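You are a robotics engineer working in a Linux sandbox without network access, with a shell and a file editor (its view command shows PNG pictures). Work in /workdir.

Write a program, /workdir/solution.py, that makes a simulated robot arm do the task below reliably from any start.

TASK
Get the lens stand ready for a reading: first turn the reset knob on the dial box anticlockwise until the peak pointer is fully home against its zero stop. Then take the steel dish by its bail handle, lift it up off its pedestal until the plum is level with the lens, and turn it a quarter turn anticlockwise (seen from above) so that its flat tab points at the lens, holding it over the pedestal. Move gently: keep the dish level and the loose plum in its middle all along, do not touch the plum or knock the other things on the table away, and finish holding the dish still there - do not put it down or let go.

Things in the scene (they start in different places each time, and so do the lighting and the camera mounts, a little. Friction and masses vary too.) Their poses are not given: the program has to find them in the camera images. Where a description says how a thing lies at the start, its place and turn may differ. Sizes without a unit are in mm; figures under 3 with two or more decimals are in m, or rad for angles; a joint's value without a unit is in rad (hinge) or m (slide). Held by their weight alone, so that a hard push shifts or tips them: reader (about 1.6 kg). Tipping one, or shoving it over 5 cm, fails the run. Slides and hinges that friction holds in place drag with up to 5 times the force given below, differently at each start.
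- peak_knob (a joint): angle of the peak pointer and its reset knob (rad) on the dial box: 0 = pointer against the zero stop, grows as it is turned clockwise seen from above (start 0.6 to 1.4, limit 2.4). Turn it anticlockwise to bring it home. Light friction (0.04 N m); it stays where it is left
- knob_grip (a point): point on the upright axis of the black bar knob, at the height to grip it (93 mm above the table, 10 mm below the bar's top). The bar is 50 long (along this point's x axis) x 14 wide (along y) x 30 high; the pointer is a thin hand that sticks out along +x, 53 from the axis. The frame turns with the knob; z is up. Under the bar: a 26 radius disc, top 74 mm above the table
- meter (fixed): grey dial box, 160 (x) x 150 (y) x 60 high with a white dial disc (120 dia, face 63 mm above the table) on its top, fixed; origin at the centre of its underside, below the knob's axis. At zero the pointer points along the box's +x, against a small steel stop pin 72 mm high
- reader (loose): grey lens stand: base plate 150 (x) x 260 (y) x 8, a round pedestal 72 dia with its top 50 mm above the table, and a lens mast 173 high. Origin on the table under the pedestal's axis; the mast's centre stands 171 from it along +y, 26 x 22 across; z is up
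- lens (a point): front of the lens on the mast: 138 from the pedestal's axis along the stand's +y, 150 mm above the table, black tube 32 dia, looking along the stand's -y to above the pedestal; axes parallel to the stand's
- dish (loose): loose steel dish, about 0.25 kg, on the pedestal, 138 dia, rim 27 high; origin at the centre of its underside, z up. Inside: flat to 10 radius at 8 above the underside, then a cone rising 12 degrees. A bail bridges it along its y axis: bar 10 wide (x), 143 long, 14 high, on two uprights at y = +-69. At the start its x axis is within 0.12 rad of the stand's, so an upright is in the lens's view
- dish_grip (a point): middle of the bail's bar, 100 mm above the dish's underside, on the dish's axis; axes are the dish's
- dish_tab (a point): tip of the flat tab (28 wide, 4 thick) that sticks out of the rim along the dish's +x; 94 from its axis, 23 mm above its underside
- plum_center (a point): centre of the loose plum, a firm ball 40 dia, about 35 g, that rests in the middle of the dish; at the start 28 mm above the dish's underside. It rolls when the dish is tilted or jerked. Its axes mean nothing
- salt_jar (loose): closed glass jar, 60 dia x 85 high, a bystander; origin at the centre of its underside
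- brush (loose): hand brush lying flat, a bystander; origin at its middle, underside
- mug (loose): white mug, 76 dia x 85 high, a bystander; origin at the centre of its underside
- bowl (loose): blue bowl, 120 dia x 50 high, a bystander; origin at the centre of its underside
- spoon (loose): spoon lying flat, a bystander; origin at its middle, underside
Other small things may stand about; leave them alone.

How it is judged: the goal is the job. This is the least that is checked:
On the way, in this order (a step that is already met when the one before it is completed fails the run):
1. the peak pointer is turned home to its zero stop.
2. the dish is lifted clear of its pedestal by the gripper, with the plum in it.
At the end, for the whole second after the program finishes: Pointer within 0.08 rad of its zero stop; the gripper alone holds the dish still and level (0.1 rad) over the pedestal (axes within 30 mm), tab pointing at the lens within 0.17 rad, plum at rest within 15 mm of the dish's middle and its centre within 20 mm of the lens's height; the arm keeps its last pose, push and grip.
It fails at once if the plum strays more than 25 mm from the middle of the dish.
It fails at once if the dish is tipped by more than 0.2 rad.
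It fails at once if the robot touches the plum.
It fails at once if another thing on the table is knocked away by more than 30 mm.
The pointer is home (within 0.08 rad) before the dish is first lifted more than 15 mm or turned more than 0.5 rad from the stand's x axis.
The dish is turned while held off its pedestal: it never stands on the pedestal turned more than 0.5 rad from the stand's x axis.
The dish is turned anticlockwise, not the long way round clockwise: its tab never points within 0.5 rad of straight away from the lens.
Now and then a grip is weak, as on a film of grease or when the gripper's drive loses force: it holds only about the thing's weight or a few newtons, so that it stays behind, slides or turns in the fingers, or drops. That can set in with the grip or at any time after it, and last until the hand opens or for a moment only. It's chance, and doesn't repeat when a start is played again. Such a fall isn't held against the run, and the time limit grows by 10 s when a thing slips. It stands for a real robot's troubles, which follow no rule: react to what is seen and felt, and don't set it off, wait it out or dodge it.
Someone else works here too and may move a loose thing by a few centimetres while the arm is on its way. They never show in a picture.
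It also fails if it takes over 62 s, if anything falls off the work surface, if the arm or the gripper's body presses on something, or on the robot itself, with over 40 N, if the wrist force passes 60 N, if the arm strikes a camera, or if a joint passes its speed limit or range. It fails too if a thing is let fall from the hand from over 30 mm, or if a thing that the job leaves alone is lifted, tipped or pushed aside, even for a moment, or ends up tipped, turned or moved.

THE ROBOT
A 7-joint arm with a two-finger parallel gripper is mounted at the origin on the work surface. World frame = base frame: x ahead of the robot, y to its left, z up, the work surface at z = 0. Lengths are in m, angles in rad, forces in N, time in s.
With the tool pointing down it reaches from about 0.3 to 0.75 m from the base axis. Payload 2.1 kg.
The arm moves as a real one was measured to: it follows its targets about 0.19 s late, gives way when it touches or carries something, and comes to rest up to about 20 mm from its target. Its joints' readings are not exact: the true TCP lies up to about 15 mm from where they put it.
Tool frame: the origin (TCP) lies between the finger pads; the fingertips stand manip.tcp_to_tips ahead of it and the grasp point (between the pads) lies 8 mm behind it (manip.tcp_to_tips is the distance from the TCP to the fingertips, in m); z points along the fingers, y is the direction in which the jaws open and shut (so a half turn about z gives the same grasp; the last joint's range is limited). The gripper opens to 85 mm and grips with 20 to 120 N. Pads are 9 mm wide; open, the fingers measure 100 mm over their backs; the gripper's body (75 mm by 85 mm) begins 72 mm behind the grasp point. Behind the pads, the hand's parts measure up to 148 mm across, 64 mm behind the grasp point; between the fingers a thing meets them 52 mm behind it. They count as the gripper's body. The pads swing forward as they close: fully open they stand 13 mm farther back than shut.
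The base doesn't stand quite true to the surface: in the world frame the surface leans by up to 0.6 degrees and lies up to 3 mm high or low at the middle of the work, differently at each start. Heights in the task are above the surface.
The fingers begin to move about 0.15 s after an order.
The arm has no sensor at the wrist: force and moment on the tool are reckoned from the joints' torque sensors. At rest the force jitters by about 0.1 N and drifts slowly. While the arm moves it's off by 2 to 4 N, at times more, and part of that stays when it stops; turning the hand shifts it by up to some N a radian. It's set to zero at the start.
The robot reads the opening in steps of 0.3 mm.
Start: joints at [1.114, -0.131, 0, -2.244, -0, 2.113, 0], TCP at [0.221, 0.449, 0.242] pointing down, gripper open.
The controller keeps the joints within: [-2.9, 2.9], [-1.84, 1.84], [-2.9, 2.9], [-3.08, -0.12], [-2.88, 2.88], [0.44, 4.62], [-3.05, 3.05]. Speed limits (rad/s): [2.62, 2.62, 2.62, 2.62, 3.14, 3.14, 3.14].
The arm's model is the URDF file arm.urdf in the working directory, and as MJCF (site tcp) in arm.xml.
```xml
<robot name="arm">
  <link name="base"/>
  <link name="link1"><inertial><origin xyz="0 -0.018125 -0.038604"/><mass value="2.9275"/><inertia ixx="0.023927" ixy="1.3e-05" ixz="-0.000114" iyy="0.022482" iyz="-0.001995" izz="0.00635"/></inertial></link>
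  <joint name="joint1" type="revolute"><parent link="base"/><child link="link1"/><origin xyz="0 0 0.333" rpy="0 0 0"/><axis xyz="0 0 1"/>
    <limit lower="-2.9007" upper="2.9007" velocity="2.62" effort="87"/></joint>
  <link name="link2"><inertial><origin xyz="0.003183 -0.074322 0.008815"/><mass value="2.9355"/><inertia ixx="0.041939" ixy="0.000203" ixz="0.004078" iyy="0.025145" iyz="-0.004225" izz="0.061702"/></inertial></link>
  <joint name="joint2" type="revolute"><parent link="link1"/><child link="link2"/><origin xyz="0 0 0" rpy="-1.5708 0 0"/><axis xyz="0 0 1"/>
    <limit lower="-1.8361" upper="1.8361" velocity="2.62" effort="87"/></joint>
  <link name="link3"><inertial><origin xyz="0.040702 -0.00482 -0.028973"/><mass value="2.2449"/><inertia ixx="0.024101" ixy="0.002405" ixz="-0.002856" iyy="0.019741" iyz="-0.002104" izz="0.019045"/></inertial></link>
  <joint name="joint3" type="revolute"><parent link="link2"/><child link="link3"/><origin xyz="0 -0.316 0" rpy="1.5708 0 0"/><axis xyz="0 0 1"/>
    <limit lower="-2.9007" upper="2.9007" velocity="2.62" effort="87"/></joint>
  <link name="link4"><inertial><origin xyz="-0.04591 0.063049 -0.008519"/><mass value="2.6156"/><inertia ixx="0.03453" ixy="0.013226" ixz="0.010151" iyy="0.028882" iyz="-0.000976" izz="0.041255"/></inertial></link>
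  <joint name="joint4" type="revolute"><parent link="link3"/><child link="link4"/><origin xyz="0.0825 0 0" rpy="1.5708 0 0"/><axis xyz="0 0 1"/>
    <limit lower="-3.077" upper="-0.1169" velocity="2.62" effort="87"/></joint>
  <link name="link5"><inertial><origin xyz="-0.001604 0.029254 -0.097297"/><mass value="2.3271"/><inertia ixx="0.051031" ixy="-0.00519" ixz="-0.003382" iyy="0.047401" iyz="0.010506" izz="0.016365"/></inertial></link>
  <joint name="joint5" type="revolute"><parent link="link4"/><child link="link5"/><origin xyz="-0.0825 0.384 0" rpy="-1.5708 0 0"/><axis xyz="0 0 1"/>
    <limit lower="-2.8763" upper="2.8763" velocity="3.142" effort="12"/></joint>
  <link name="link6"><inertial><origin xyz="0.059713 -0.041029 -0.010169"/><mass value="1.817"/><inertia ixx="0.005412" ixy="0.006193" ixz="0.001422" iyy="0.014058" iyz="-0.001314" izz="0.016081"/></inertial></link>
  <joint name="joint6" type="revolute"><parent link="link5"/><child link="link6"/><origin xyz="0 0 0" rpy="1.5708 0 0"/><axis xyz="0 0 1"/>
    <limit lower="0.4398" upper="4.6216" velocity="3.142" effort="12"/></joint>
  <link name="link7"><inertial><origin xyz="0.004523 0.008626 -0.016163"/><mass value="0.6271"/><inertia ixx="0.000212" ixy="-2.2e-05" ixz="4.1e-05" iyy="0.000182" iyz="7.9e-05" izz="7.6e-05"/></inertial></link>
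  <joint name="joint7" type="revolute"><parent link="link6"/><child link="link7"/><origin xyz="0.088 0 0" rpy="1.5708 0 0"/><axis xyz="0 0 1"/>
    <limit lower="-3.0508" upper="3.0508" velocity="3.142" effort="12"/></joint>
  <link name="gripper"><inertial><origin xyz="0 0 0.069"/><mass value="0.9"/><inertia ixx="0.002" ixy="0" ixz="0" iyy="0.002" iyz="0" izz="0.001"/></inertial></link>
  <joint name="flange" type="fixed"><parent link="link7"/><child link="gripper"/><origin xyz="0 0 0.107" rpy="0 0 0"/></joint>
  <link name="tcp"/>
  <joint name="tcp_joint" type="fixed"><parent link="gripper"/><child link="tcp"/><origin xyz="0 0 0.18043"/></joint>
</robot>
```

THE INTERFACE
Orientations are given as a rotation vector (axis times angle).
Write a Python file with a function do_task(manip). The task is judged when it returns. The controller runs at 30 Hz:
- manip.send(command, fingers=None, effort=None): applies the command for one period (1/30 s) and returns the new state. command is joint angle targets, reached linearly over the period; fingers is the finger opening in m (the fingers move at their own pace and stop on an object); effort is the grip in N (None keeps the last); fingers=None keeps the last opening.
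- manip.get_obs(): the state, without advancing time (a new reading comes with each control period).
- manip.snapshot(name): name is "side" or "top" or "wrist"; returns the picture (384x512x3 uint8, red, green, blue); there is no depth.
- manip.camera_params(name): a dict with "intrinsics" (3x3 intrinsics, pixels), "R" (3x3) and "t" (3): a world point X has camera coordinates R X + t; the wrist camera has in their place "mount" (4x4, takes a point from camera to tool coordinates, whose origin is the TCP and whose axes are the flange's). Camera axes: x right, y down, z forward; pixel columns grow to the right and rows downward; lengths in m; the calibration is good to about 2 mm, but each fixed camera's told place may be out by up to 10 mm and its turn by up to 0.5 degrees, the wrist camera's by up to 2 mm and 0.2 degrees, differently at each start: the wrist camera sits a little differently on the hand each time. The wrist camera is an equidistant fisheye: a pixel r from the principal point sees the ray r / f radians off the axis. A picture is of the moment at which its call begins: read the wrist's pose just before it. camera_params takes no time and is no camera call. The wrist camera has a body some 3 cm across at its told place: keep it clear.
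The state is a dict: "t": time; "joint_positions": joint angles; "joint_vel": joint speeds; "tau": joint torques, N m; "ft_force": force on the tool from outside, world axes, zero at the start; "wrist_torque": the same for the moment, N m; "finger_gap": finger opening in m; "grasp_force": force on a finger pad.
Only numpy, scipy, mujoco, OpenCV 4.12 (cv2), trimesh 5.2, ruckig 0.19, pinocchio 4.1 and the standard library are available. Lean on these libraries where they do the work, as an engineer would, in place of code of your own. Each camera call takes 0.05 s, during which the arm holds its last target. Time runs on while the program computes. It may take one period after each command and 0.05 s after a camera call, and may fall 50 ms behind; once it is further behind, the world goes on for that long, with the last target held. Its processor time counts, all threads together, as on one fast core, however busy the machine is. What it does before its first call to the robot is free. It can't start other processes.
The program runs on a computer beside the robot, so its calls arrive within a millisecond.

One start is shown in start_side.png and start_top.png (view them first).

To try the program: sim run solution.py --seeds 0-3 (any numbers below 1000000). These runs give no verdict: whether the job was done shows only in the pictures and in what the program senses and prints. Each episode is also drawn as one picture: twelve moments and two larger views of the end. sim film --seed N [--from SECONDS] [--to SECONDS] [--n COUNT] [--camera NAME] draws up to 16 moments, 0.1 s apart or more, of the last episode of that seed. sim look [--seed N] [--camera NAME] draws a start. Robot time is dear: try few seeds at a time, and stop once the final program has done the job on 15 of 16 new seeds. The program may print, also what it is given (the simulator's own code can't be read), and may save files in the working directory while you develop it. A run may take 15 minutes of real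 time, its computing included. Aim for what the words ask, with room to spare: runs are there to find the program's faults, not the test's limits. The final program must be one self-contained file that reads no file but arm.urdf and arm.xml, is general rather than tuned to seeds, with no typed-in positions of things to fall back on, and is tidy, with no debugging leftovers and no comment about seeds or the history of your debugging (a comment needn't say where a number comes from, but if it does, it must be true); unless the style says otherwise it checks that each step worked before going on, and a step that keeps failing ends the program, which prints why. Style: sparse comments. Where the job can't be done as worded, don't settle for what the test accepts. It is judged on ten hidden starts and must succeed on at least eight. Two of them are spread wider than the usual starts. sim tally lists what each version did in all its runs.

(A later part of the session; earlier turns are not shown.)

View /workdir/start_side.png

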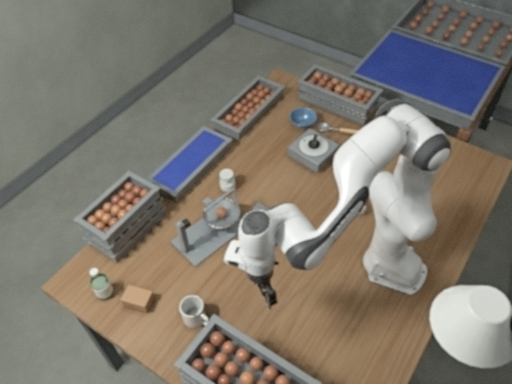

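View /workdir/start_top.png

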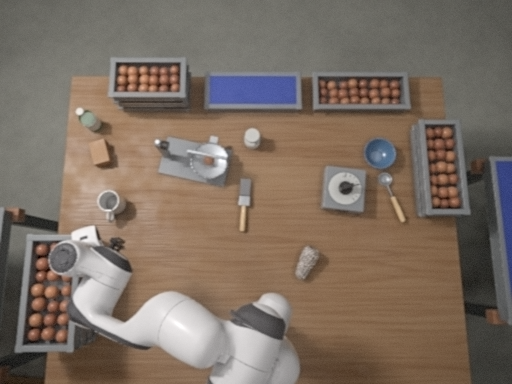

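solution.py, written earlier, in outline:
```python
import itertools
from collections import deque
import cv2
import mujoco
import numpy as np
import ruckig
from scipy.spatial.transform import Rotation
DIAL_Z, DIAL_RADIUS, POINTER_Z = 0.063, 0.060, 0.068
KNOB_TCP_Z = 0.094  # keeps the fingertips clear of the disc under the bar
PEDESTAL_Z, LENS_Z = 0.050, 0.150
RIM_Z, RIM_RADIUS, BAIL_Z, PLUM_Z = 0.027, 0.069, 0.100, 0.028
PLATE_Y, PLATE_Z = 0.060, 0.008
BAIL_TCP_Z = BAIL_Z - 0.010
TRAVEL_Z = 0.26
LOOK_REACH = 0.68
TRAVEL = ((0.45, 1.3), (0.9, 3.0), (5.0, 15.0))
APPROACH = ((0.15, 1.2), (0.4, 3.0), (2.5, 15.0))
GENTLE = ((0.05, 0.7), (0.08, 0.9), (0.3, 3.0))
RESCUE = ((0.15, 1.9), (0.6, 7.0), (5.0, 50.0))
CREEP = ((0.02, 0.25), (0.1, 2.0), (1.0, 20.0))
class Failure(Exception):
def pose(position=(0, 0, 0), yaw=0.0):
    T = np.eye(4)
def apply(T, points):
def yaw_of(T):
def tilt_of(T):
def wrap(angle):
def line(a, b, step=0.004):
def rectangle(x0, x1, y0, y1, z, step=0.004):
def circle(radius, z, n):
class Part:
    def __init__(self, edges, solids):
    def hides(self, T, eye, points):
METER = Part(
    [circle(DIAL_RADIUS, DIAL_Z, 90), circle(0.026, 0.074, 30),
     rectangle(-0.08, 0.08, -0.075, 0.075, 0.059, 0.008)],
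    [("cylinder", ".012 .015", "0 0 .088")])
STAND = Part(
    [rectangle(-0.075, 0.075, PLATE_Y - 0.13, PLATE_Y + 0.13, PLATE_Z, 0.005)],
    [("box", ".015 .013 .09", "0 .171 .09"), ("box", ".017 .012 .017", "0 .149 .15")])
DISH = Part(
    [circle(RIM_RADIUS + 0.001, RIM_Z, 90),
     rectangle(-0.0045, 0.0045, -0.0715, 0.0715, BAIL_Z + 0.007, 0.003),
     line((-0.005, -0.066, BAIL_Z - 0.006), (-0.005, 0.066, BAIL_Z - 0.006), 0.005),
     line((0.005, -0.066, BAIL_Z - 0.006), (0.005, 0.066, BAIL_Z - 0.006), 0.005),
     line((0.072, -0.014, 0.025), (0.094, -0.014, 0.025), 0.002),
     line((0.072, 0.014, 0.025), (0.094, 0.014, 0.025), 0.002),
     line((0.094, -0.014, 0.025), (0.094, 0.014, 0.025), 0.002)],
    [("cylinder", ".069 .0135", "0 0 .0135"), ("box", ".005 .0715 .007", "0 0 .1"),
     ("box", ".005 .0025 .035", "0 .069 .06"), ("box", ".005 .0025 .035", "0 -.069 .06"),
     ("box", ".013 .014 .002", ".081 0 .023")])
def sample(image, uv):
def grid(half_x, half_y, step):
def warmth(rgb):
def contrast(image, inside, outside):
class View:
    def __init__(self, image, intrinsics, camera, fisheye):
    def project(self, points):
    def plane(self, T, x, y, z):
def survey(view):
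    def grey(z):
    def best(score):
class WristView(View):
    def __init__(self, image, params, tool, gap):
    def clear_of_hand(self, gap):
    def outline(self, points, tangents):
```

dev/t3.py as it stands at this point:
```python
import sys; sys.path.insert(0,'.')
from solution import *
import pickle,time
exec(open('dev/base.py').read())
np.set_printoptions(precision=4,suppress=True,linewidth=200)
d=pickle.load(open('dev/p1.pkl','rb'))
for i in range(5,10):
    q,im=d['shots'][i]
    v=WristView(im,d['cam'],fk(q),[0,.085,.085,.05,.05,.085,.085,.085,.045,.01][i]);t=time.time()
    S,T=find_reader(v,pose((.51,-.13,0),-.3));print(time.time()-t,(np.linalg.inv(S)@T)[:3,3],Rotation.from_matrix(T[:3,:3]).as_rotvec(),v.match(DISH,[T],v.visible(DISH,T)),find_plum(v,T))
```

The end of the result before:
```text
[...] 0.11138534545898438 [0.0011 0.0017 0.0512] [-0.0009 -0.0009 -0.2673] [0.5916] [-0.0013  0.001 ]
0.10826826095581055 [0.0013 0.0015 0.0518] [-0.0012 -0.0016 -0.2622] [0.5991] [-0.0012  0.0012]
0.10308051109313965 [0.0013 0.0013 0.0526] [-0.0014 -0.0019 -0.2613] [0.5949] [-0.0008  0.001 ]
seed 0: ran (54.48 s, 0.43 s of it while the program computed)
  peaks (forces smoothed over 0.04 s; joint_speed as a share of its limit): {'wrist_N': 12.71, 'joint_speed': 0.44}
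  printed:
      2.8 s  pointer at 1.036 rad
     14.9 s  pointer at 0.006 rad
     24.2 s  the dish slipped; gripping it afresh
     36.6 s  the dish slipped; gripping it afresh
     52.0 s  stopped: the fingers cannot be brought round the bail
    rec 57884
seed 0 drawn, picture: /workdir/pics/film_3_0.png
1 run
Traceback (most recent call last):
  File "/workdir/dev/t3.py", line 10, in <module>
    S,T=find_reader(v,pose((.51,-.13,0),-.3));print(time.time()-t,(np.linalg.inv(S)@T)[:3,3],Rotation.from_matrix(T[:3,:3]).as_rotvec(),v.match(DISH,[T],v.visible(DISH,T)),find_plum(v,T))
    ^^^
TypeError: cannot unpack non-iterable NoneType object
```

```bash
cd /workdir; cat > dev/show.py <<'E'
import sys; sys.path.insert(0,'.')
from solution import *
import pickle,time
exec(open('dev/base.py').read())
np.set_printoptions(precision=4,suppress=True,linewidth=220)
def load(n): return pickle.load(open(f'dev/rec/{n}.pkl','rb'))
def views(d): return [(o['t'],WristView(im,d['cam'],fk(o['joint_positions']),o['finger_gap'])) for n,o,im in d['shots'] if n=='wrist']
def rv(T): return Rotation.from_matrix(T[:3,:3]).as_rotvec()
def track(d,t0,t1,k=5):
    for q,f,o,p,j in d['log'][::k]:
        if t0<o['t']<t1:
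            T=fk(o['joint_positions']); print('%.2f'%o['t'],p,((T[:3,3]-p[:3])*1e3).round(1),(T[:2,2]).round(3),'%.3f'%wrap(yaw_of(T)-p[3]),o['ft_force'].round(1),'%.2f'%o['wrist_torque'][2],'%.1f %.0f'%(o['finger_gap']*1e3,o['grasp_force']))
def hold(d):
    for t,q,s,H,Dd,T,pl in d['hold']: print('%.2f q%.2f s%.1f'%(t,q,s*1e3),(H[:3,3]*1e3).round(1),rv(Arm.DOWN@H).round(3),Dd[:3,3],'%.3f'%tilt_of(Dd),None if pl is None else (pl*1e3).round(1))
def draw(v,items,k=2):
    im=cv2.resize(v.image[...,::-1].astype('u1'),None,fx=k,fy=k,interpolation=cv2.INTER_CUBIC)
    for p,T,o in items:
        for u in v.project(apply(T,p.points[v.visible(p,T,o)])): cv2.circle(im,tuple(np.round(u*k+(k-1)/2).astype(int)),1,(0,0,255),-1)
    return im[:320*k,90*k:410*k]
def sheet(ims,n):
    ims=list(ims)+[0*ims[0]]*(-len(ims)%n); cv2.imwrite('dev/m.png',np.vstack([np.hstack(ims[i:i+n]) for i in range(0,len(ims),n)]))
E
python -c "
exec(open('dev/show.py').read())
d=load(57884);track(d,2,27,6);hold(d)
V=dict(views(d)); sheet([draw(V[min(V,key=lambda t:abs(t-h[0]))],[(DISH,h[4],())],3) for h in (d['hold'][0],d['hold'][3],d['hold'][-3],d['hold'][-1])],2)
"
```

View /workdir/dev/m.png

```text
2.14 [ 0.6656  0.1392  0.23   -0.2108] [-1.6  7.8 -7.3] [-0.017  0.003] -0.003 [ 2.9 -3.1 -3.7] -0.20 85.4 0
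2.34 [ 0.6656  0.1392  0.23   -0.2108] [ 3.4 11.1  0.5] [-0.001  0.006] 0.000 [ 2.3 -2.2 -2.4] -0.15 85.4 0
2.54 [ 0.6656  0.1392  0.23   -0.2108] [4.8 4.5 0.5] [-0.     0.002] -0.009 [ 2.4 -2.1 -2. ] -0.14 85.4 0
2.74 [ 0.6656  0.1392  0.23   -0.2108] [ 6.1 -1.   1.2] [ 0.002 -0.002] -0.014 [ 2.8 -2.5 -2.2] -0.17 85.4 0
2.99 [ 0.6636  0.1409  0.2283 -0.2167] [ 8.2 -3.1  6.6] [ 0.006 -0.001] -0.000 [ 3.5 -3.3 -2.3] -0.21 85.4 0
3.19 [ 0.6498  0.1473  0.2223 -0.2975] [16.9 -1.4 11.6] [0.007 0.003] 0.084 [ 5.1 -5.  -1. ] -0.32 59.7 0
3.39 [ 0.6348  0.1537  0.2162 -0.4742] [18.7  1.3  8.5] [0.004 0.003] 0.174 [ 3.7 -4.3  0.2] -0.27 49.9 0
3.59 [ 0.6199  0.1601  0.2102 -0.6446] [18.2 -5.4  5.7] [0.001 0.002] 0.168 [ 3.3 -3.7 -0.5] -0.23 49.9 0
3.79 [ 0.6068  0.1664  0.2042 -0.7137] [ 14.3 -10.6   6. ] [0.    0.002] 0.079 [ 3.5 -6.3 -1. ] -0.33 49.9 0
3.99 [ 0.6057  0.1675  0.2029 -0.7173] [ 0.  -3.9  3.2] [0.001 0.001] 0.012 [ 2.1 -5.8 -0.1] -0.31 49.9 0
4.19 [ 0.6057  0.1675  0.1957 -0.7173] [-6.1 -0.5  7. ] [-0.002 -0.001] -0.005 [ 2.5 -5.   0.1] -0.28 49.9 0
4.39 [ 0.6058  0.1674  0.1737 -0.7173] [-7.5 -2.6 21.6] [-0.001 -0.001] -0.009 [ 2.  -5.3  0.1] -0.26 49.9 0
4.59 [ 0.6058  0.1674  0.1491 -0.7173] [-7.3 -3.2 25.7] [-0.001 -0.001] -0.010 [ 2.2 -5.9  1. ] -0.29 49.9 0
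4.79 [ 0.6059  0.1674  0.1378 -0.7173] [-6.  -1.9  8.4] [-0.006 -0.003] -0.008 [ 1.4 -6.1 -0.6] -0.27 49.9 0
4.99 [ 0.6059  0.1673  0.1371 -0.7173] [-0.2  0.6 -2.6] [0.005 0.001] -0.004 [ 1.1 -6.1 -1.5] -0.25 49.9 0
5.19 [ 0.6059  0.1673  0.1371 -0.7173] [4.  1.8 1.5] [0.014 0.003] -0.002 [ 1.  -6.5 -0.9] -0.29 49.9 0
5.39 [ 0.6059  0.1673  0.1371 -0.7173] [0.8 0.9 0.5] [ 0.003 -0.   ] -0.000 [ 2.3 -5.9 -0.8] -0.30 49.9 0
5.64 [ 0.606   0.1682  0.1351 -0.7173] [-0.8 -0.5  1.9] [-0.002 -0.002] 0.000 [ 2.6 -6.1 -0.8] -0.30 49.9 0
5.84 [ 0.6061  0.1698  0.121  -0.7173] [-1.  -2.2 15.4] [-0.003 -0.002] 0.000 [ 2.8 -6.   0.1] -0.30 49.9 0
6.04 [ 0.6062  0.1714  0.1038 -0.7173] [-2.6 -2.9 18.2] [-0.01  -0.003] 0.002 [ 2.2 -6.3  0.6] -0.27 49.9 0
6.24 [ 0.6063  0.1728  0.0986 -0.7173] [-3.   1.3  1.3] [-0.01  -0.001] 0.010 [ 2.7 -6.2 -1.2] -0.32 49.9 0
6.44 [ 0.6063  0.1728  0.0986 -0.7173] [-1.2  3.5 -6.4] [-0.005  0.   ] 0.012 [ 2.7 -5.1 -0.4] -0.29 49.9 0
6.64 [ 0.6063  0.1728  0.0986 -0.7173] [ 2.5 -2.5 -3.6] [ 0.004 -0.002] 0.001 [ 2.2 -4.6 -0.9] -0.22 49.9 0
6.84 [ 0.6063  0.1728  0.0986 -0.7173] [ 3.5 -3.9 -2.2] [ 0.006 -0.002] -0.002 [ 2.2 -4.7 -1.6] -0.23 49.9 0
7.04 [ 0.6063  0.1728  0.0986 -0.7173] [-0.5  1.7 -2.8] [-0.003  0.   ] 0.004 [ 2.6 -5.8 -1.1] -0.30 49.9 0
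7.24 [ 0.6063  0.1728  0.0986 -0.7173] [-1.5  3.6 -1.9] [-0.004  0.001] 0.004 [ 2.8 -5.4 -1.4] -0.28 49.9 0
7.44 [ 0.6063  0.1728  0.0986 -0.7173] [ 0.2  0.2 -0. ] [-0.001 -0.   ] -0.003 [ 2.2 -5.1 -1.7] -0.26 49.9 0
7.64 [ 0.6063  0.1728  0.0986 -0.7173] [ 1.5 -3.5  0.8] [ 0.001 -0.002] -0.009 [ 3.1 -4.1 -1.5] -0.23 37.2 0
7.84 [ 0.6063  0.1728  0.0986 -0.7173] [ 1.5 -3.6  0.8] [ 0.001 -0.002] -0.009 [ 3.1 -4.1 -1.5] -0.24 23.5 0
8.04 [ 0.6063  0.1728  0.0986 -0.7173] [ 1.5 -3.6  0.8] [ 0.001 -0.002] -0.009 [ 3.1 -4.  -1.5] -0.24 17.9 0
8.24 [ 0.6063  0.1728  0.0986 -0.7173] [ 1.6 -3.4  0.9] [ 0.001 -0.002] -0.009 [ 6.1 -2.1 -1.3] -0.23 12.7 31
8.44 [ 0.6063  0.1728  0.0986 -0.7173] [ 1.8 -3.4  1.2] [ 0.002 -0.002] -0.009 [ 4.4 -2.9 -3.7] -0.21 10.4 81
8.64 [ 0.6063  0.1728  0.0986 -0.6973] [ 1.8 -3.4  1.2] [ 0.002 -0.002] -0.029 [ 4.5 -2.9 -3.3] -0.21 10.4 81
8.84 [ 0.6063  0.1728  0.0986 -0.5773] [ 1.8 -3.4  1.2] [ 0.002 -0.002] -0.125 [ 5.4 -2.4 -3.8] -0.47 10.4 80
9.04 [ 0.6063  0.1728  0.0986 -0.3573] [ 1.9 -3.   1.2] [ 0.002 -0.001] -0.221 [ 9.  -1.5 -7.8] -0.53 10.4 80
9.24 [ 0.6063  0.1728  0.0986 -0.1174] [ 2.5 -2.   1.3] [ 0.005 -0.   ] -0.249 [ 9.6 -0.1 -7. ] -0.48 10.4 80
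9.44 [0.6063 0.1728 0.0986 0.0898] [ 2.8 -0.9  1.3] [0.007 0.001] -0.222 [10.   1.6 -7.6] -0.43 10.4 80
9.64 [0.6063 0.1728 0.0986 0.1882] [2.9 0.2 1.3] [0.008 0.002] -0.129 [10.6  1.4 -7.7] -0.42 10.4 80
9.84 [0.6063 0.1728 0.0986 0.1993] [2.9 0.7 1.3] [0.008 0.002] -0.048 [10.8  1.1 -7.2] -0.41 10.4 80
10.04 [0.6063 0.1728 0.0986 0.2294] [2.9 0.8 1.3] [0.009 0.002] -0.055 [10.2  1.  -6.9] -0.38 10.4 80
10.24 [0.6063 0.1728 0.0986 0.2794] [2.9 1.  1.3] [0.009 0.002] -0.069 [10.8  1.6 -6.8] -0.40 10.4 80
10.44 [0.6063 0.1728 0.0986 0.3294] [2.9 1.3 1.3] [0.009 0.002] -0.071 [10.6  2.2 -6.9] -0.39 10.4 80
10.64 [0.6063 0.1728 0.0986 0.3794] [2.8 1.5 1.3] [0.009 0.002] -0.071 [10.6  2.5 -6.9] -0.37 10.4 80
10.84 [0.6063 0.1728 0.0986 0.4294] [2.8 1.6 1.3] [0.009 0.002] -0.079 [10.2  3.2 -6. ] -0.80 10.4 81
11.04 [0.6063 0.1728 0.0986 0.4596] [2.8 1.6 1.3] [0.009 0.002] -0.079 [10.   3.7 -6.6] -1.27 10.4 85
11.24 [0.6063 0.1728 0.0986 0.4349] [2.8 1.7 1.3] [0.009 0.002] -0.046 [ 9.8  3.3 -6.9] -1.35 10.4 86
11.44 [0.6063 0.1728 0.0986 0.4294] [2.8 1.7 1.3] [0.009 0.002] -0.047 [ 9.7  2.9 -7. ] -1.24 10.4 85
11.64 [0.6063 0.1728 0.0986 0.4294] [2.8 1.8 1.2] [0.009 0.002] -0.048 [ 4.5  2.3 -5.2] -0.44 13.7 17
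11.84 [0.6063 0.1728 0.0986 0.4294] [ 1.5 -0.   0.8] [0.003 0.   ] -0.044 [ 2.5 -1.7 -0.3] -0.12 24.4 0
12.04 [0.6063 0.1728 0.0987 0.4294] [ 1.4 -0.8  0.6] [ 0.002 -0.   ] -0.043 [ 2.8 -1.2 -0.4] -0.13 49.9 0
12.24 [0.6063 0.1728 0.106  0.4294] [ 0.7 -1.  -6.7] [-0.    -0.001] -0.018 [ 2.8 -0.9 -0.8] -0.13 49.9 0
12.44 [0.6063 0.1728 0.1286 0.4294] [  2.6   0.3 -20.5] [0.008 0.002] 0.002 [ 1.6 -0.9 -2.8] -0.08 49.9 0
12.64 [0.6063 0.1728 0.1585 0.4294] [  4.6   4.1 -21.8] [0.014 0.005] 0.010 [ 2.4 -0.4 -1.7] -0.12 49.9 0
12.84 [0.6063 0.1728 0.1856 0.4294] [  1.7   3.1 -16.9] [0.01  0.004] 0.009 [ 3.  -0.3 -1.2] -0.15 49.9 0
13.04 [0.6063 0.1728 0.1988 0.4294] [-0.5 -2.4 -6.4] [0.006 0.002] 0.002 [ 2.9 -1.4 -0.8] -0.14 49.9 0
13.24 [0.6064 0.1728 0.2    0.4294] [-1.8 -5.9 -0.3] [-0.    -0.001] -0.002 [ 2.7 -1.4 -1. ] -0.13 49.9 0
13.44 [0.6166 0.1728 0.2078 0.4495] [-14.6  -1.   -9.3] [-0.005 -0.001] -0.014 [ 1.  -1.8 -0.5] -0.05 49.9 0
13.64 [0.6446 0.1728 0.2207 0.4528] [-35.1   2.2 -14.3] [-0.005  0.   ] -0.006 [-0.4 -2.  -2.2] 0.00 49.9 0
13.84 [0.6575 0.1728 0.2298 0.4298] [-21.5  -4.7  -6.2] [-0.001  0.001] 0.001 [ 1.2 -0.8 -0.4] -0.04 49.9 0
14.04 [0.6577 0.1728 0.23   0.4294] [ -2.7 -11.   -2.2] [-0.004 -0.002] -0.014 [ 0.5 -0.6  0.4] 0.01 49.9 0
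14.24 [0.6577 0.1728 0.23   0.4294] [-0.6  2.4 -7.7] [-0.011 -0.003] 0.009 [ 1.  -1.7 -0.1] -0.02 49.9 0
14.44 [0.6577 0.1728 0.23   0.4294] [-0.4 13.9 -5.1] [-0.006  0.001] 0.024 [ 1.3 -1.3 -0.4] -0.04 49.9 0
14.64 [0.6577 0.1728 0.23   0.4294] [ 2.7 -1.9 -5.3] [-0.009 -0.003] 0.001 [ 1.3 -1.  -1.3] -0.05 49.9 0
14.84 [0.6577 0.1728 0.23   0.4294] [  5.6 -13.3  -4.9] [-0.008 -0.004] -0.016 [ 1.8 -1.3 -1.6] -0.09 49.9 0
15.09 [0.6557 0.1708 0.2311 0.4234] [ 2.6 11.2 -0.7] [-0.002  0.003] 0.022 [ 1.3 -1.6 -0.2] -0.06 49.9 0
15.29 [0.6447 0.1483 0.2336 0.3427] [12.9 31.3  0.5] [0.002 0.003] 0.081 [ 1.8  1.1 -0.3] -0.08 70.1 0
15.49 [0.6332 0.1169 0.2362 0.1452] [21.9 21.3 -1.4] [ 0.002 -0.003] 0.167 [ 1.6 -1.1 -0.6] -0.05 70.1 0
15.69 [ 0.6218  0.0854  0.2388 -0.1123] [21.7 19.1  0.2] [ 0.006 -0.002] 0.235 [ 5.3 -1.2 -1.2] -0.26 70.1 0
15.89 [ 0.6103  0.054   0.2413 -0.3723] [16.3 32.3  3.7] [0.011 0.   ] 0.260 [ 2.8 -0.9 -0.6] -0.16 70.1 0
16.09 [ 0.5988  0.0226  0.2439 -0.6323] [11.  36.7  1.8] [0.007 0.001] 0.262 [ 3.  -1.6 -0.6] -0.19 70.1 0
16.29 [ 0.5873 -0.0089  0.2465 -0.8923] [ 9.3 31.8 -1.8] [0.003 0.   ] 0.254 [ 2.3 -4.3 -0.3] -0.23 70.1 0
16.49 [ 0.5759 -0.0403  0.249  -1.1523] [ 8.6 27.9 -4. ] [-0.001  0.   ] 0.247 [ 3.3 -5.1 -1.7] -0.28 70.1 0
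16.69 [ 0.5644 -0.0717  0.2516 -1.4123] [ 8.6 28.4 -4.1] [-0.002  0.001] 0.245 [ 0.6 -5.7 -1.3] -0.27 70.1 0
16.89 [ 0.5529 -0.1032  0.2541 -1.6673] [ 9.  30.1 -3.7] [-0.002  0.001] 0.240 [ 1.9 -7.6 -0.4] -0.33 70.1 0
17.09 [ 0.5415 -0.1345  0.2567 -1.8505] [ 9.  30.6 -4.1] [-0.002  0.001] 0.178 [-0.1 -6.5  0.8] -0.28 70.1 0
17.29 [ 0.531  -0.154   0.2593 -1.9168] [ 7.3 19.3 -5.7] [-0.003  0.001] 0.074 [-0.6 -8.2 -1.3] -0.31 70.1 0
17.49 [ 0.53   -0.155   0.26   -1.9199] [-0.6  0.9 -3.7] [-0.003  0.001] 0.004 [ -1.9 -10.8  -2. ] -0.40 70.1 0
17.69 [ 0.53   -0.155   0.26   -1.9199] [0.4 0.6 4.7] [ 0.012 -0.003] -0.010 [ -3.4 -10.   -3.2] -0.46 70.1 0
18.04 [ 0.5299 -0.1556  0.2567 -1.9162] [ 1.6  4.5 10.2] [ 0.015 -0.004] -0.008 [-2.9 -9.1 -2.3] -0.45 70.1 0
18.24 [ 0.5291 -0.1589  0.2391 -1.897 ] [-2.   3.2 21.1] [ 0.003 -0.001] -0.036 [-3.2 -8.6 -0.4] -0.40 70.1 0
18.44 [ 0.5278 -0.1643  0.2107 -1.866 ] [-4.1  1.8 25.9] [-0.007  0.003] -0.049 [-2.1 -9.5  1.3] -0.39 70.1 0
18.64 [ 0.5268 -0.1683  0.189  -1.8423] [-1.8  2.  16.4] [-0.008  0.003] -0.034 [-2.1 -8.2  0.2] -0.33 70.1 0
18.84 [ 0.5265 -0.1695  0.1825 -1.8352] [-0.1  2.4  0.5] [-0.009  0.003] -0.009 [-2.  -8.2 -0.8] -0.35 70.1 0
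19.04 [ 0.5265 -0.1696  0.1825 -1.8351] [ 2.3  1.7 -2.5] [-0.002  0.001] 0.005 [-1.2 -9.2 -0.8] -0.38 70.1 0
19.24 [ 0.5265 -0.1696  0.1825 -1.8351] [ 3.6  2.2 -0.2] [ 0.003 -0.001] 0.009 [-1.3 -8.5 -1.4] -0.37 70.1 0
19.44 [ 0.5265 -0.1696  0.1825 -1.8351] [3.9 1.9 1.1] [ 0.005 -0.001] 0.009 [-1.3 -8.6 -2.1] -0.38 70.1 0
19.64 [ 0.5265 -0.1696  0.1825 -1.8351] [ 3.  -0.1  0.9] [ 0.005 -0.001] 0.005 [-0.4 -7.4 -1. ] -0.30 70.1 0
19.89 [ 0.5265 -0.1694  0.1805 -1.835 ] [ 0.8 -1.5  1.1] [ 0.001 -0.   ] 0.001 [-0.2 -7.7 -0.3] -0.31 70.1 0
20.09 [ 0.5263 -0.1684  0.1664 -1.834 ] [-1.1 -1.1 12.8] [-0.004  0.002] 0.001 [ 0.2 -7.8  0.4] -0.30 70.1 0
20.29 [ 0.526  -0.1672  0.1489 -1.8327] [-2.7  3.  20.6] [-0.002  0.002] 0.008 [-0.9 -8.5  0.6] -0.36 70.1 0
20.49 [ 0.5259 -0.1668  0.1435 -1.8323] [-3.7  3.1  8.9] [-0.     0.001] 0.006 [-0.2 -8.5 -0.5] -0.32 70.1 0
20.69 [ 0.5259 -0.1668  0.1435 -1.8323] [ 0.1 -1.9  1.4] [ 0.01  -0.003] -0.000 [-0.6 -7.9 -1.2] -0.32 70.1 0
20.89 [ 0.5259 -0.1668  0.1435 -1.8323] [ 3.5 -3.7  4.1] [ 0.018 -0.006] -0.003 [-1.2 -8.2 -0.7] -0.37 70.1 0
21.09 [ 0.5259 -0.1668  0.1435 -1.8323] [ 0.4 -2.6  1.4] [ 0.006 -0.002] -0.002 [-0.2 -8.7  0.1] -0.34 70.1 0
21.29 [ 0.5259 -0.1668  0.1435 -1.8323] [-1.5 -0.7 -1.6] [-0.003  0.001] -0.001 [-0.5 -8.4  0.7] -0.33 70.1 0
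21.49 [ 0.5259 -0.1668  0.1435 -1.8323] [-1.2  0.8 -2.1] [-0.004  0.002] 0.001 [-1.  -8.3  0.6] -0.35 70.1 0
21.74 [ 0.5259 -0.1668  0.1435 -1.8323] [ 0.1  0.7 -1. ] [-0.002  0.001] 0.001 [-1.2 -7.9 -0.4] -0.32 70.1 0
21.94 [ 0.5259 -0.1668  0.1435 -1.8323] [ 0.7  0.6 -0.5] [-0.001  0.   ] 0.001 [-1.2 -7.6 -0.5] -0.33 49.2 0
22.14 [ 0.5259 -0.1668  0.1435 -1.8323] [ 0.7  0.6 -0.5] [-0.001  0.   ] 0.001 [-1.2 -7.6 -0.3] -0.33 19.9 0
22.34 [ 0.5259 -0.1668  0.1435 -1.8323] [ 0.7  0.6 -0.5] [-0.001  0.   ] 0.001 [-1.2 -7.5 -0.4] -0.32 13.7 0
22.54 [ 0.5259 -0.1668  0.1435 -1.8323] [ 0.6  0.6 -0.4] [-0.001  0.   ] 0.001 [-1.8 -7.4  0.7] -0.31 8.8 32
22.74 [ 0.5259 -0.1668  0.1435 -1.8323] [ 0.9  0.5 -0.2] [-0.001  0.   ] 0.001 [-1.8 -7.5  0.3] -0.32 7.2 79
23.04 [ 0.5259 -0.1668  0.1439 -1.8323] [ 0.9  0.5 -0.6] [-0.001  0.   ] 0.001 [-1.6 -7.4 -0. ] -0.31 7.2 79
23.34 [ 0.5258 -0.1668  0.1465 -1.832 ] [ 0.9  0.5 -3.3] [-0.001  0.   ] -0.001 [-1.4 -7.4  0. ] -0.31 7.2 79
23.64 [ 0.5256 -0.1667  0.1524 -1.8315] [ 0.9  0.1 -9.1] [-0.002  0.001] -0.002 [-1.1 -7.7 -3.3] -0.33 7.2 79
23.94 [ 0.5252 -0.1666  0.1612 -1.8308] [  0.2  -1.6 -14.5] [-0.007  0.002] -0.006 [-0.9 -7.4 -5.3] -0.30 7.2 78
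24.24 [ 0.5248 -0.1665  0.1712 -1.83  ] [  0.7  -1.7 -10.2] [-0.004  0.001] -0.007 [ 0.1 -8.6 -5.6] -0.33 7.2 78
24.49 [ 0.5246 -0.1663  0.1749 -1.8265] [ 0.1 -0.5 -2. ] [-0.  0.] -0.009 [-1.2 -9.2 -4.9] -0.39 7.2 78
24.69 [ 0.5244 -0.1661  0.1591 -1.8227] [-0.4  2.  15.5] [-0.001  0.001] -0.006 [-1.2 -8.3 -2.8] -0.36 7.2 78
24.89 [ 0.5243 -0.1659  0.1484 -1.8189] [-5.5  4.  12.3] [-0.013  0.005] -0.005 [-2.5 -7.8 -3. ] -0.35 7.2 78
25.09 [ 0.5242 -0.1659  0.1483 -1.8183] [-4.4  2.2 -1.4] [-0.011  0.004] -0.004 [-1.8 -8.  -4.3] -0.34 7.2 78
25.29 [ 0.5242 -0.1659  0.1483 -1.8183] [ 0.9 -0.9 -1.2] [ 0.006 -0.002] -0.002 [-2.6 -8.  -4.8] -0.37 7.2 78
25.49 [ 0.5242 -0.1659  0.1483 -1.8183] [ 5.7 -2.5  3.1] [ 0.016 -0.005] -0.000 [-1.6 -8.  -4.3] -0.39 7.2 78
25.69 [ 0.5242 -0.1659  0.1483 -1.8183] [ 2.3 -1.4  1.9] [ 0.004 -0.001] 0.001 [-0.6 -8.7 -3.2] -0.37 7.2 78
25.89 [ 0.5242 -0.1659  0.1483 -1.8183] [-5.   1.5 -3.4] [-0.015  0.005] 0.002 [-1.2 -8.6 -2.7] -0.34 7.2 78
26.09 [ 0.5242 -0.1659  0.1483 -1.8183] [-5.7  2.5 -4.3] [-0.016  0.005] 0.003 [-1.3 -8.9 -2.6] -0.35 7.2 78
26.29 [ 0.5242 -0.1659  0.1483 -1.8183] [ 4.6 -0.7  2.4] [ 0.012 -0.004] 0.003 [-3.4 -8.5 -2.7] -0.41 12.4 1
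26.49 [ 0.5242 -0.1659  0.1483 -1.8183] [11.  -2.7 10.9] [ 0.029 -0.009] 0.003 [-2.7 -9.2 -0.5] -0.49 31.0 0
26.69 [ 0.5242 -0.1659  0.1492 -1.8183] [-1.1 -0.3  0.5] [0. 0.] 0.001 [-1.6 -9.2 -0.5] -0.40 61.0 0
26.89 [ 0.5242 -0.1659  0.1615 -1.8183] [ -7.3   1.  -16.7] [-0.015  0.005] -0.000 [-2.2 -9.3 -1.9] -0.38 70.1 0
22.89 q0.62 s0.5 [-0.2 -2.  89.8] [ 0.004 -0.009  1.579] [ 0.5287 -0.1666  0.0535] 0.008 [1.5 1. ]
23.04 q0.62 s0.9 [-0.1 -2.1 90.2] [ 0.006 -0.01   1.58 ] [ 0.5288 -0.1667  0.0531] 0.010 [1.5 1. ]
23.19 q0.62 s0.9 [-0.3 -2.2 90.1] [ 0.006 -0.012  1.578] [ 0.5288 -0.1666  0.0532] 0.011 [1.5 1. ]
23.34 q0.62 s1.1 [-0.2 -2.3 90.3] [ 0.007 -0.014  1.578] [ 0.5289 -0.1666  0.0529] 0.013 [1.5 1. ]
23.49 q0.61 s1.3 [-0.3 -2.3 90.5] [ 0.008 -0.016  1.577] [ 0.5289 -0.1666  0.0527] 0.015 [1.5 1. ]
23.64 q0.61 s1.4 [-0.3 -2.3 90.5] [ 0.008 -0.017  1.576] [ 0.5286 -0.1669  0.0528] 0.015 [1.5 1. ]
23.79 q0.62 s2.4 [-0.  -2.5 91.6] [ 0.009 -0.02   1.575] [ 0.5274 -0.168   0.0523] 0.014 [1.5 0.9]
23.94 q0.63 s3.6 [ 0.2 -2.8 92.7] [ 0.012 -0.024  1.575] [ 0.5274 -0.1689  0.0541] 0.017 [1.5 0.9]
24.09 q0.63 s4.2 [ 0.2 -3.  93.3] [ 0.014 -0.028  1.574] [ 0.5279 -0.1691  0.0597] 0.022 [1.5 0.9]
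24.24 q0.64 s4.4 [ 0.2 -3.1 93.5] [ 0.015 -0.03   1.572] [ 0.5281 -0.1691  0.0675] 0.026 [1.5 0.9]
35.83 q0.60 s0.4 [14.5 -3.8 88. ] [ 0.014 -0.026  1.588] [ 0.5308 -0.1679  0.0539] 0.011 [7. 1.]
35.98 q0.61 s1.2 [14.1 -3.6 88.7] [ 0.014 -0.027  1.584] [ 0.5285 -0.1742  0.0533] 0.012 [6. 4.]
36.13 q0.61 s2.5 [14.5 -3.5 90.1] [ 0.015 -0.03   1.581] [ 0.5251 -0.1872  0.0522] 0.018 [5.  5.5]
36.28 q0.60 s3.5 [14.6 -3.9 91.2] [ 0.018 -0.034  1.583] [ 0.5264 -0.1921  0.0517] 0.028 [6.  1.5]
36.43 q0.59 s4.2 [14.7 -4.1 91.9] [ 0.021 -0.037  1.582] [ 0.5294 -0.1853  0.0511] 0.033 [ 7. -3.]
36.58 q0.60 s4.7 [14.8 -4.2 92.3] [ 0.022 -0.039  1.581] [ 0.5332 -0.1745  0.0506] 0.035 [4.5 3.5]
```

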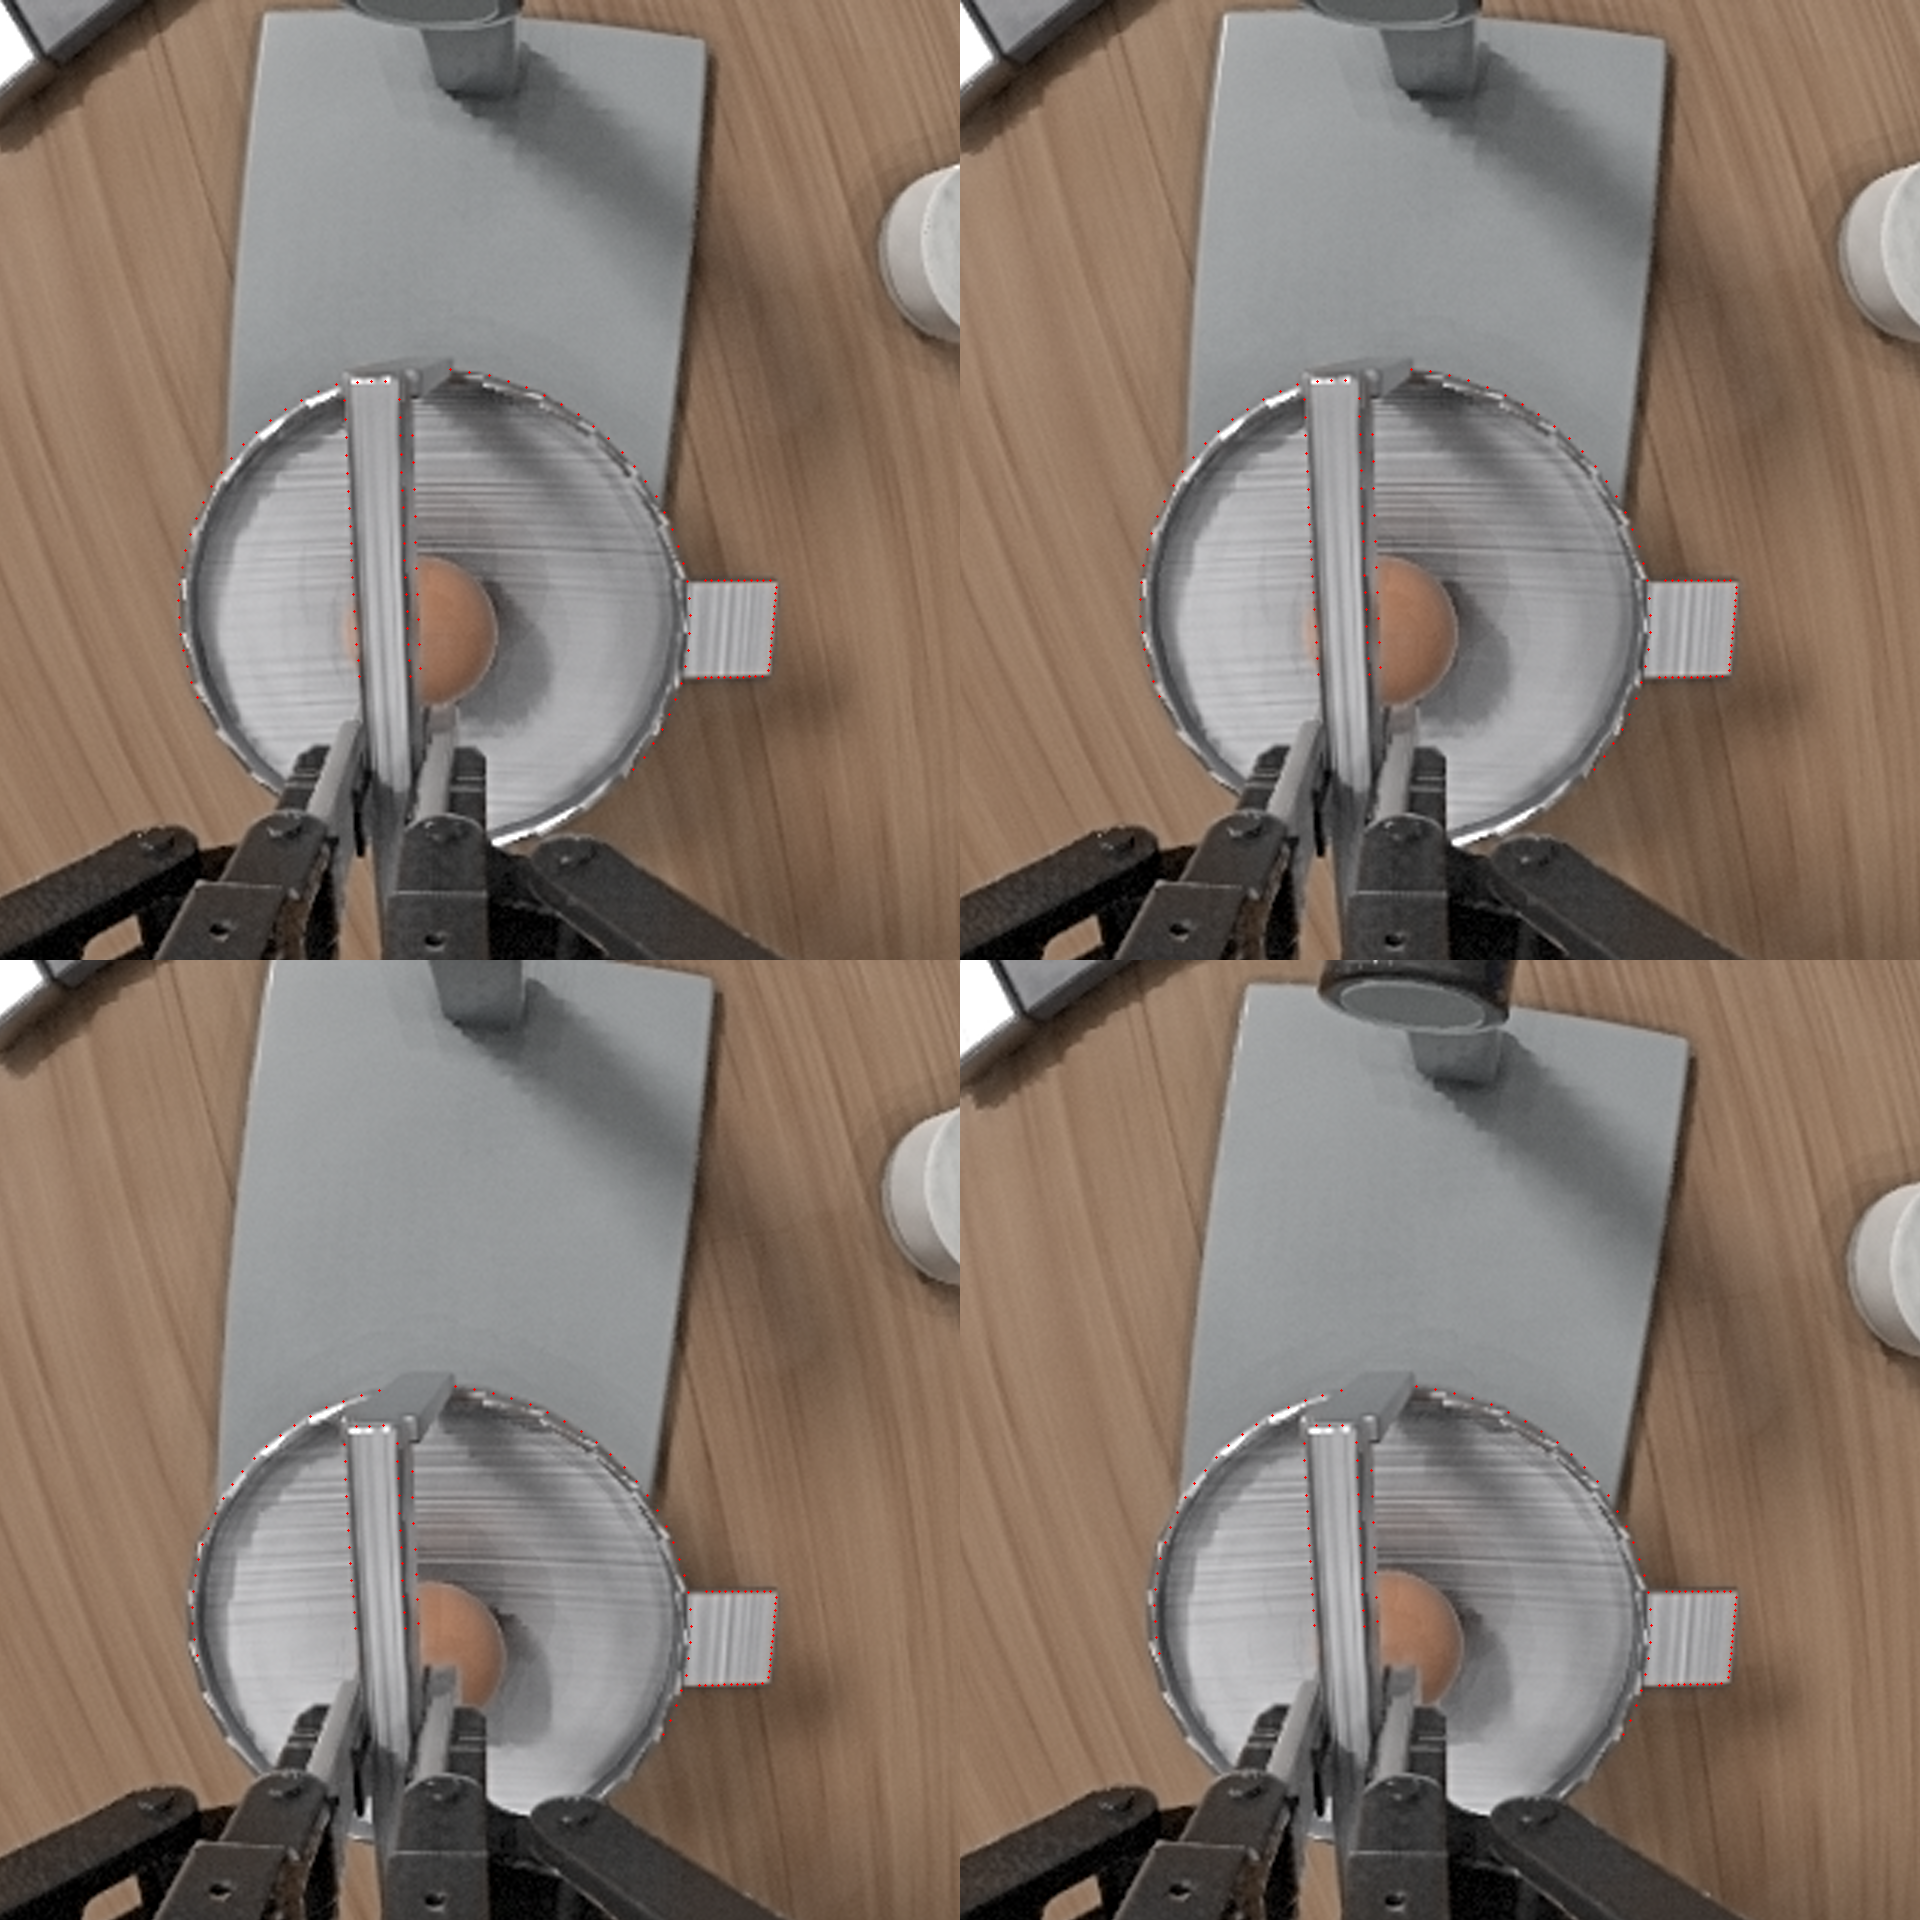

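```bash
cd /workdir; cat > dev/plant.py <<'E'
import numpy as np, mujoco
from collections import deque
class Plant:
    def __init__(s,q0,p):
        s.m=mujoco.MjModel.from_xml_path('arm.xml'); s.m.opt.gravity[:]=0; s.m.opt.timestep=1/300; s.d=mujoco.MjData(s.m); s.d.qpos[:]=q0
        s.m.dof_frictionloss[:]=np.abs(p[:7]); s.m.dof_solimp[:,:2]=.999; s.m.dof_solref[:,0]=.008; s.delay=p[7]; s.bias=np.array([0,p[8],0,p[9],0,p[10],0])
        s.Kq=np.diag([40,30,50,25,35,25,10.]);s.Dq=np.diag([4,6,5,5,3,2,1.])*p[11];s.Kx=np.diag([750,750,750,15,15,15.])*p[12];s.Dx=np.diag([37,37,37,2,2,2.])*p[13]
        s.h=deque([np.array(q0)]*100,maxlen=100); s.J=np.zeros((6,7)); s.t=0; s.load=np.zeros(3); mujoco.mj_forward(s.m,s.d)
    def run(s,q,n=10):
        a=s.h[-1]; d=s.d
        mujoco.mj_jac(s.m,d,s.J[:3],s.J[3:],d.xpos[-1],s.m.nbody-1); K=s.Kq+s.J.T@s.Kx@s.J; B=s.Dq+s.J.T@s.Dx@s.J; b=s.bias+s.J[:3].T@s.load
        k=s.delay*300; i=int(k); f=k-i
        for j in range(n):
            s.h.append(a+(q-a)*min(1,(j+1)/10)); u=s.h[-1-i]*(1-f)+s.h[-2-i]*f
            d.qfrc_applied[:]=K@(u-d.qpos)-B@d.qvel+b+d.qfrc_bias; mujoco.mj_step(s.m,d)
        s.t+=n/300; return d.qpos.copy()
if __name__=='__main__':
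    import pickle
    from scipy.optimize import least_squares
    np.set_printoptions(precision=4,suppress=True,linewidth=200)
    L=[(l[0],l[2]) for l in pickle.load(open('dev/rec/57884.pkl','rb'))['log'] if 12<l[2]['t']<22]
    L2=[(l[1],l[2]) for l in pickle.load(open('dev/p1.pkl','rb'))['log']][:400]
    def f(p):
        r=[]
        for l in (L,L2):
            P=Plant(l[0][1]['joint_positions'],p); t=l[0][1]['t']
            for q,o in l[1:]:
                n=round((o['t']-t)*300)-10; t=o['t']
                if n>0: P.run(P.h[-1],n)
                r.append(P.run(q)-o['joint_positions'])
        return np.ravel(r)
    r=least_squares(f,[.6,.8,.6,1,.5,.5,.45,.04,.1,.1,.1,1,1,1],diff_step=.03,max_nfev=15,x_scale=[1]*7+[.05]+[1]*6); print(list(r.x.round(3)),r.fun.reshape(-1,7).std(0))
E
time python dev/plant.py
python -c "
exec(open('dev/show.py').read())
d=load(57884);V=[(t,v) for t,v in views(d) if 22.6<t<24.3]
g=lambda v:v.image.mean(-1).astype('u1')
pts=np.float32([[347,194],[346,224],[206,126],[223,126],[240,121],[152,200]])[:,None]
for t,v in V:
    p,_,_=cv2.calcOpticalFlowPyrLK(g(V[0][1]),g(v),pts,None,winSize=(9,9)); print(round(t,2),(p-pts).round(1).ravel())
"
```

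```text
[np.float64(1.3), np.float64(1.197), np.float64(0.887), np.float64(0.954), np.float64(47.279), np.float64(0.785), np.float64(0.275), np.float64(0.071), np.float64(1.41), np.float64(-0.484), np.float64(-0.001), np.float64(1.084), np.float64(0.38), np.float64(0.467)] [0.0042 0.003  0.0017 0.0031 0.     0.0019 0.0031]
22.74 [0. 0. 0. 0. 0. 0. 0. 0. 0. 0. 0. 0.]
22.89 [-0.  0. -0.  0.  0.  0. -0. -0.  0.  0.  0. -0.]
23.04 [-0.  0.  0. -0. -0.  0.  0. -0. -0.  0.  0. -0.]
23.19 [ 0.1  0.   0.1 -0.   0.   0.  -0.   0.   0.  -0.2  0.  -0.8]
23.34 [ 0.1  0.   0.2 -0.   0.   0.  -0.1 -0.   0.  -0.2  0.1 -0.8]
23.49 [ 0.1  0.   0.2 -0.1  0.   0.  -0.1 -0.   0.1 -0.2  0.1 -0.7]
23.64 [ 0.1 -0.   0.2 -0.1  0.   0.  -0.1  0.   0.1 -0.2  0.1 -0.8]
23.79 [-0.1  0.1 -0.3  0.3  0.1  0.   0.2 -0.   0.   0.   0.   0. ]
23.94 [-0.1  0.1 -0.2  0.3  0.4  0.1  0.2 -0.  -0.   0.1 -0.  -0. ]
24.09 [-0.1  0.1 -0.2  0.3  0.4  0.1  0.2 -0.  -0.1  0.1 -0.  -0. ]
24.24 [-0.1  0.1 -0.2  0.3  0.4  0.1  0.2 -0.  -0.1  0.1  0.  -0.1]

real	0m10.041s
user	0m12.352s
sys	0m0.052s
```

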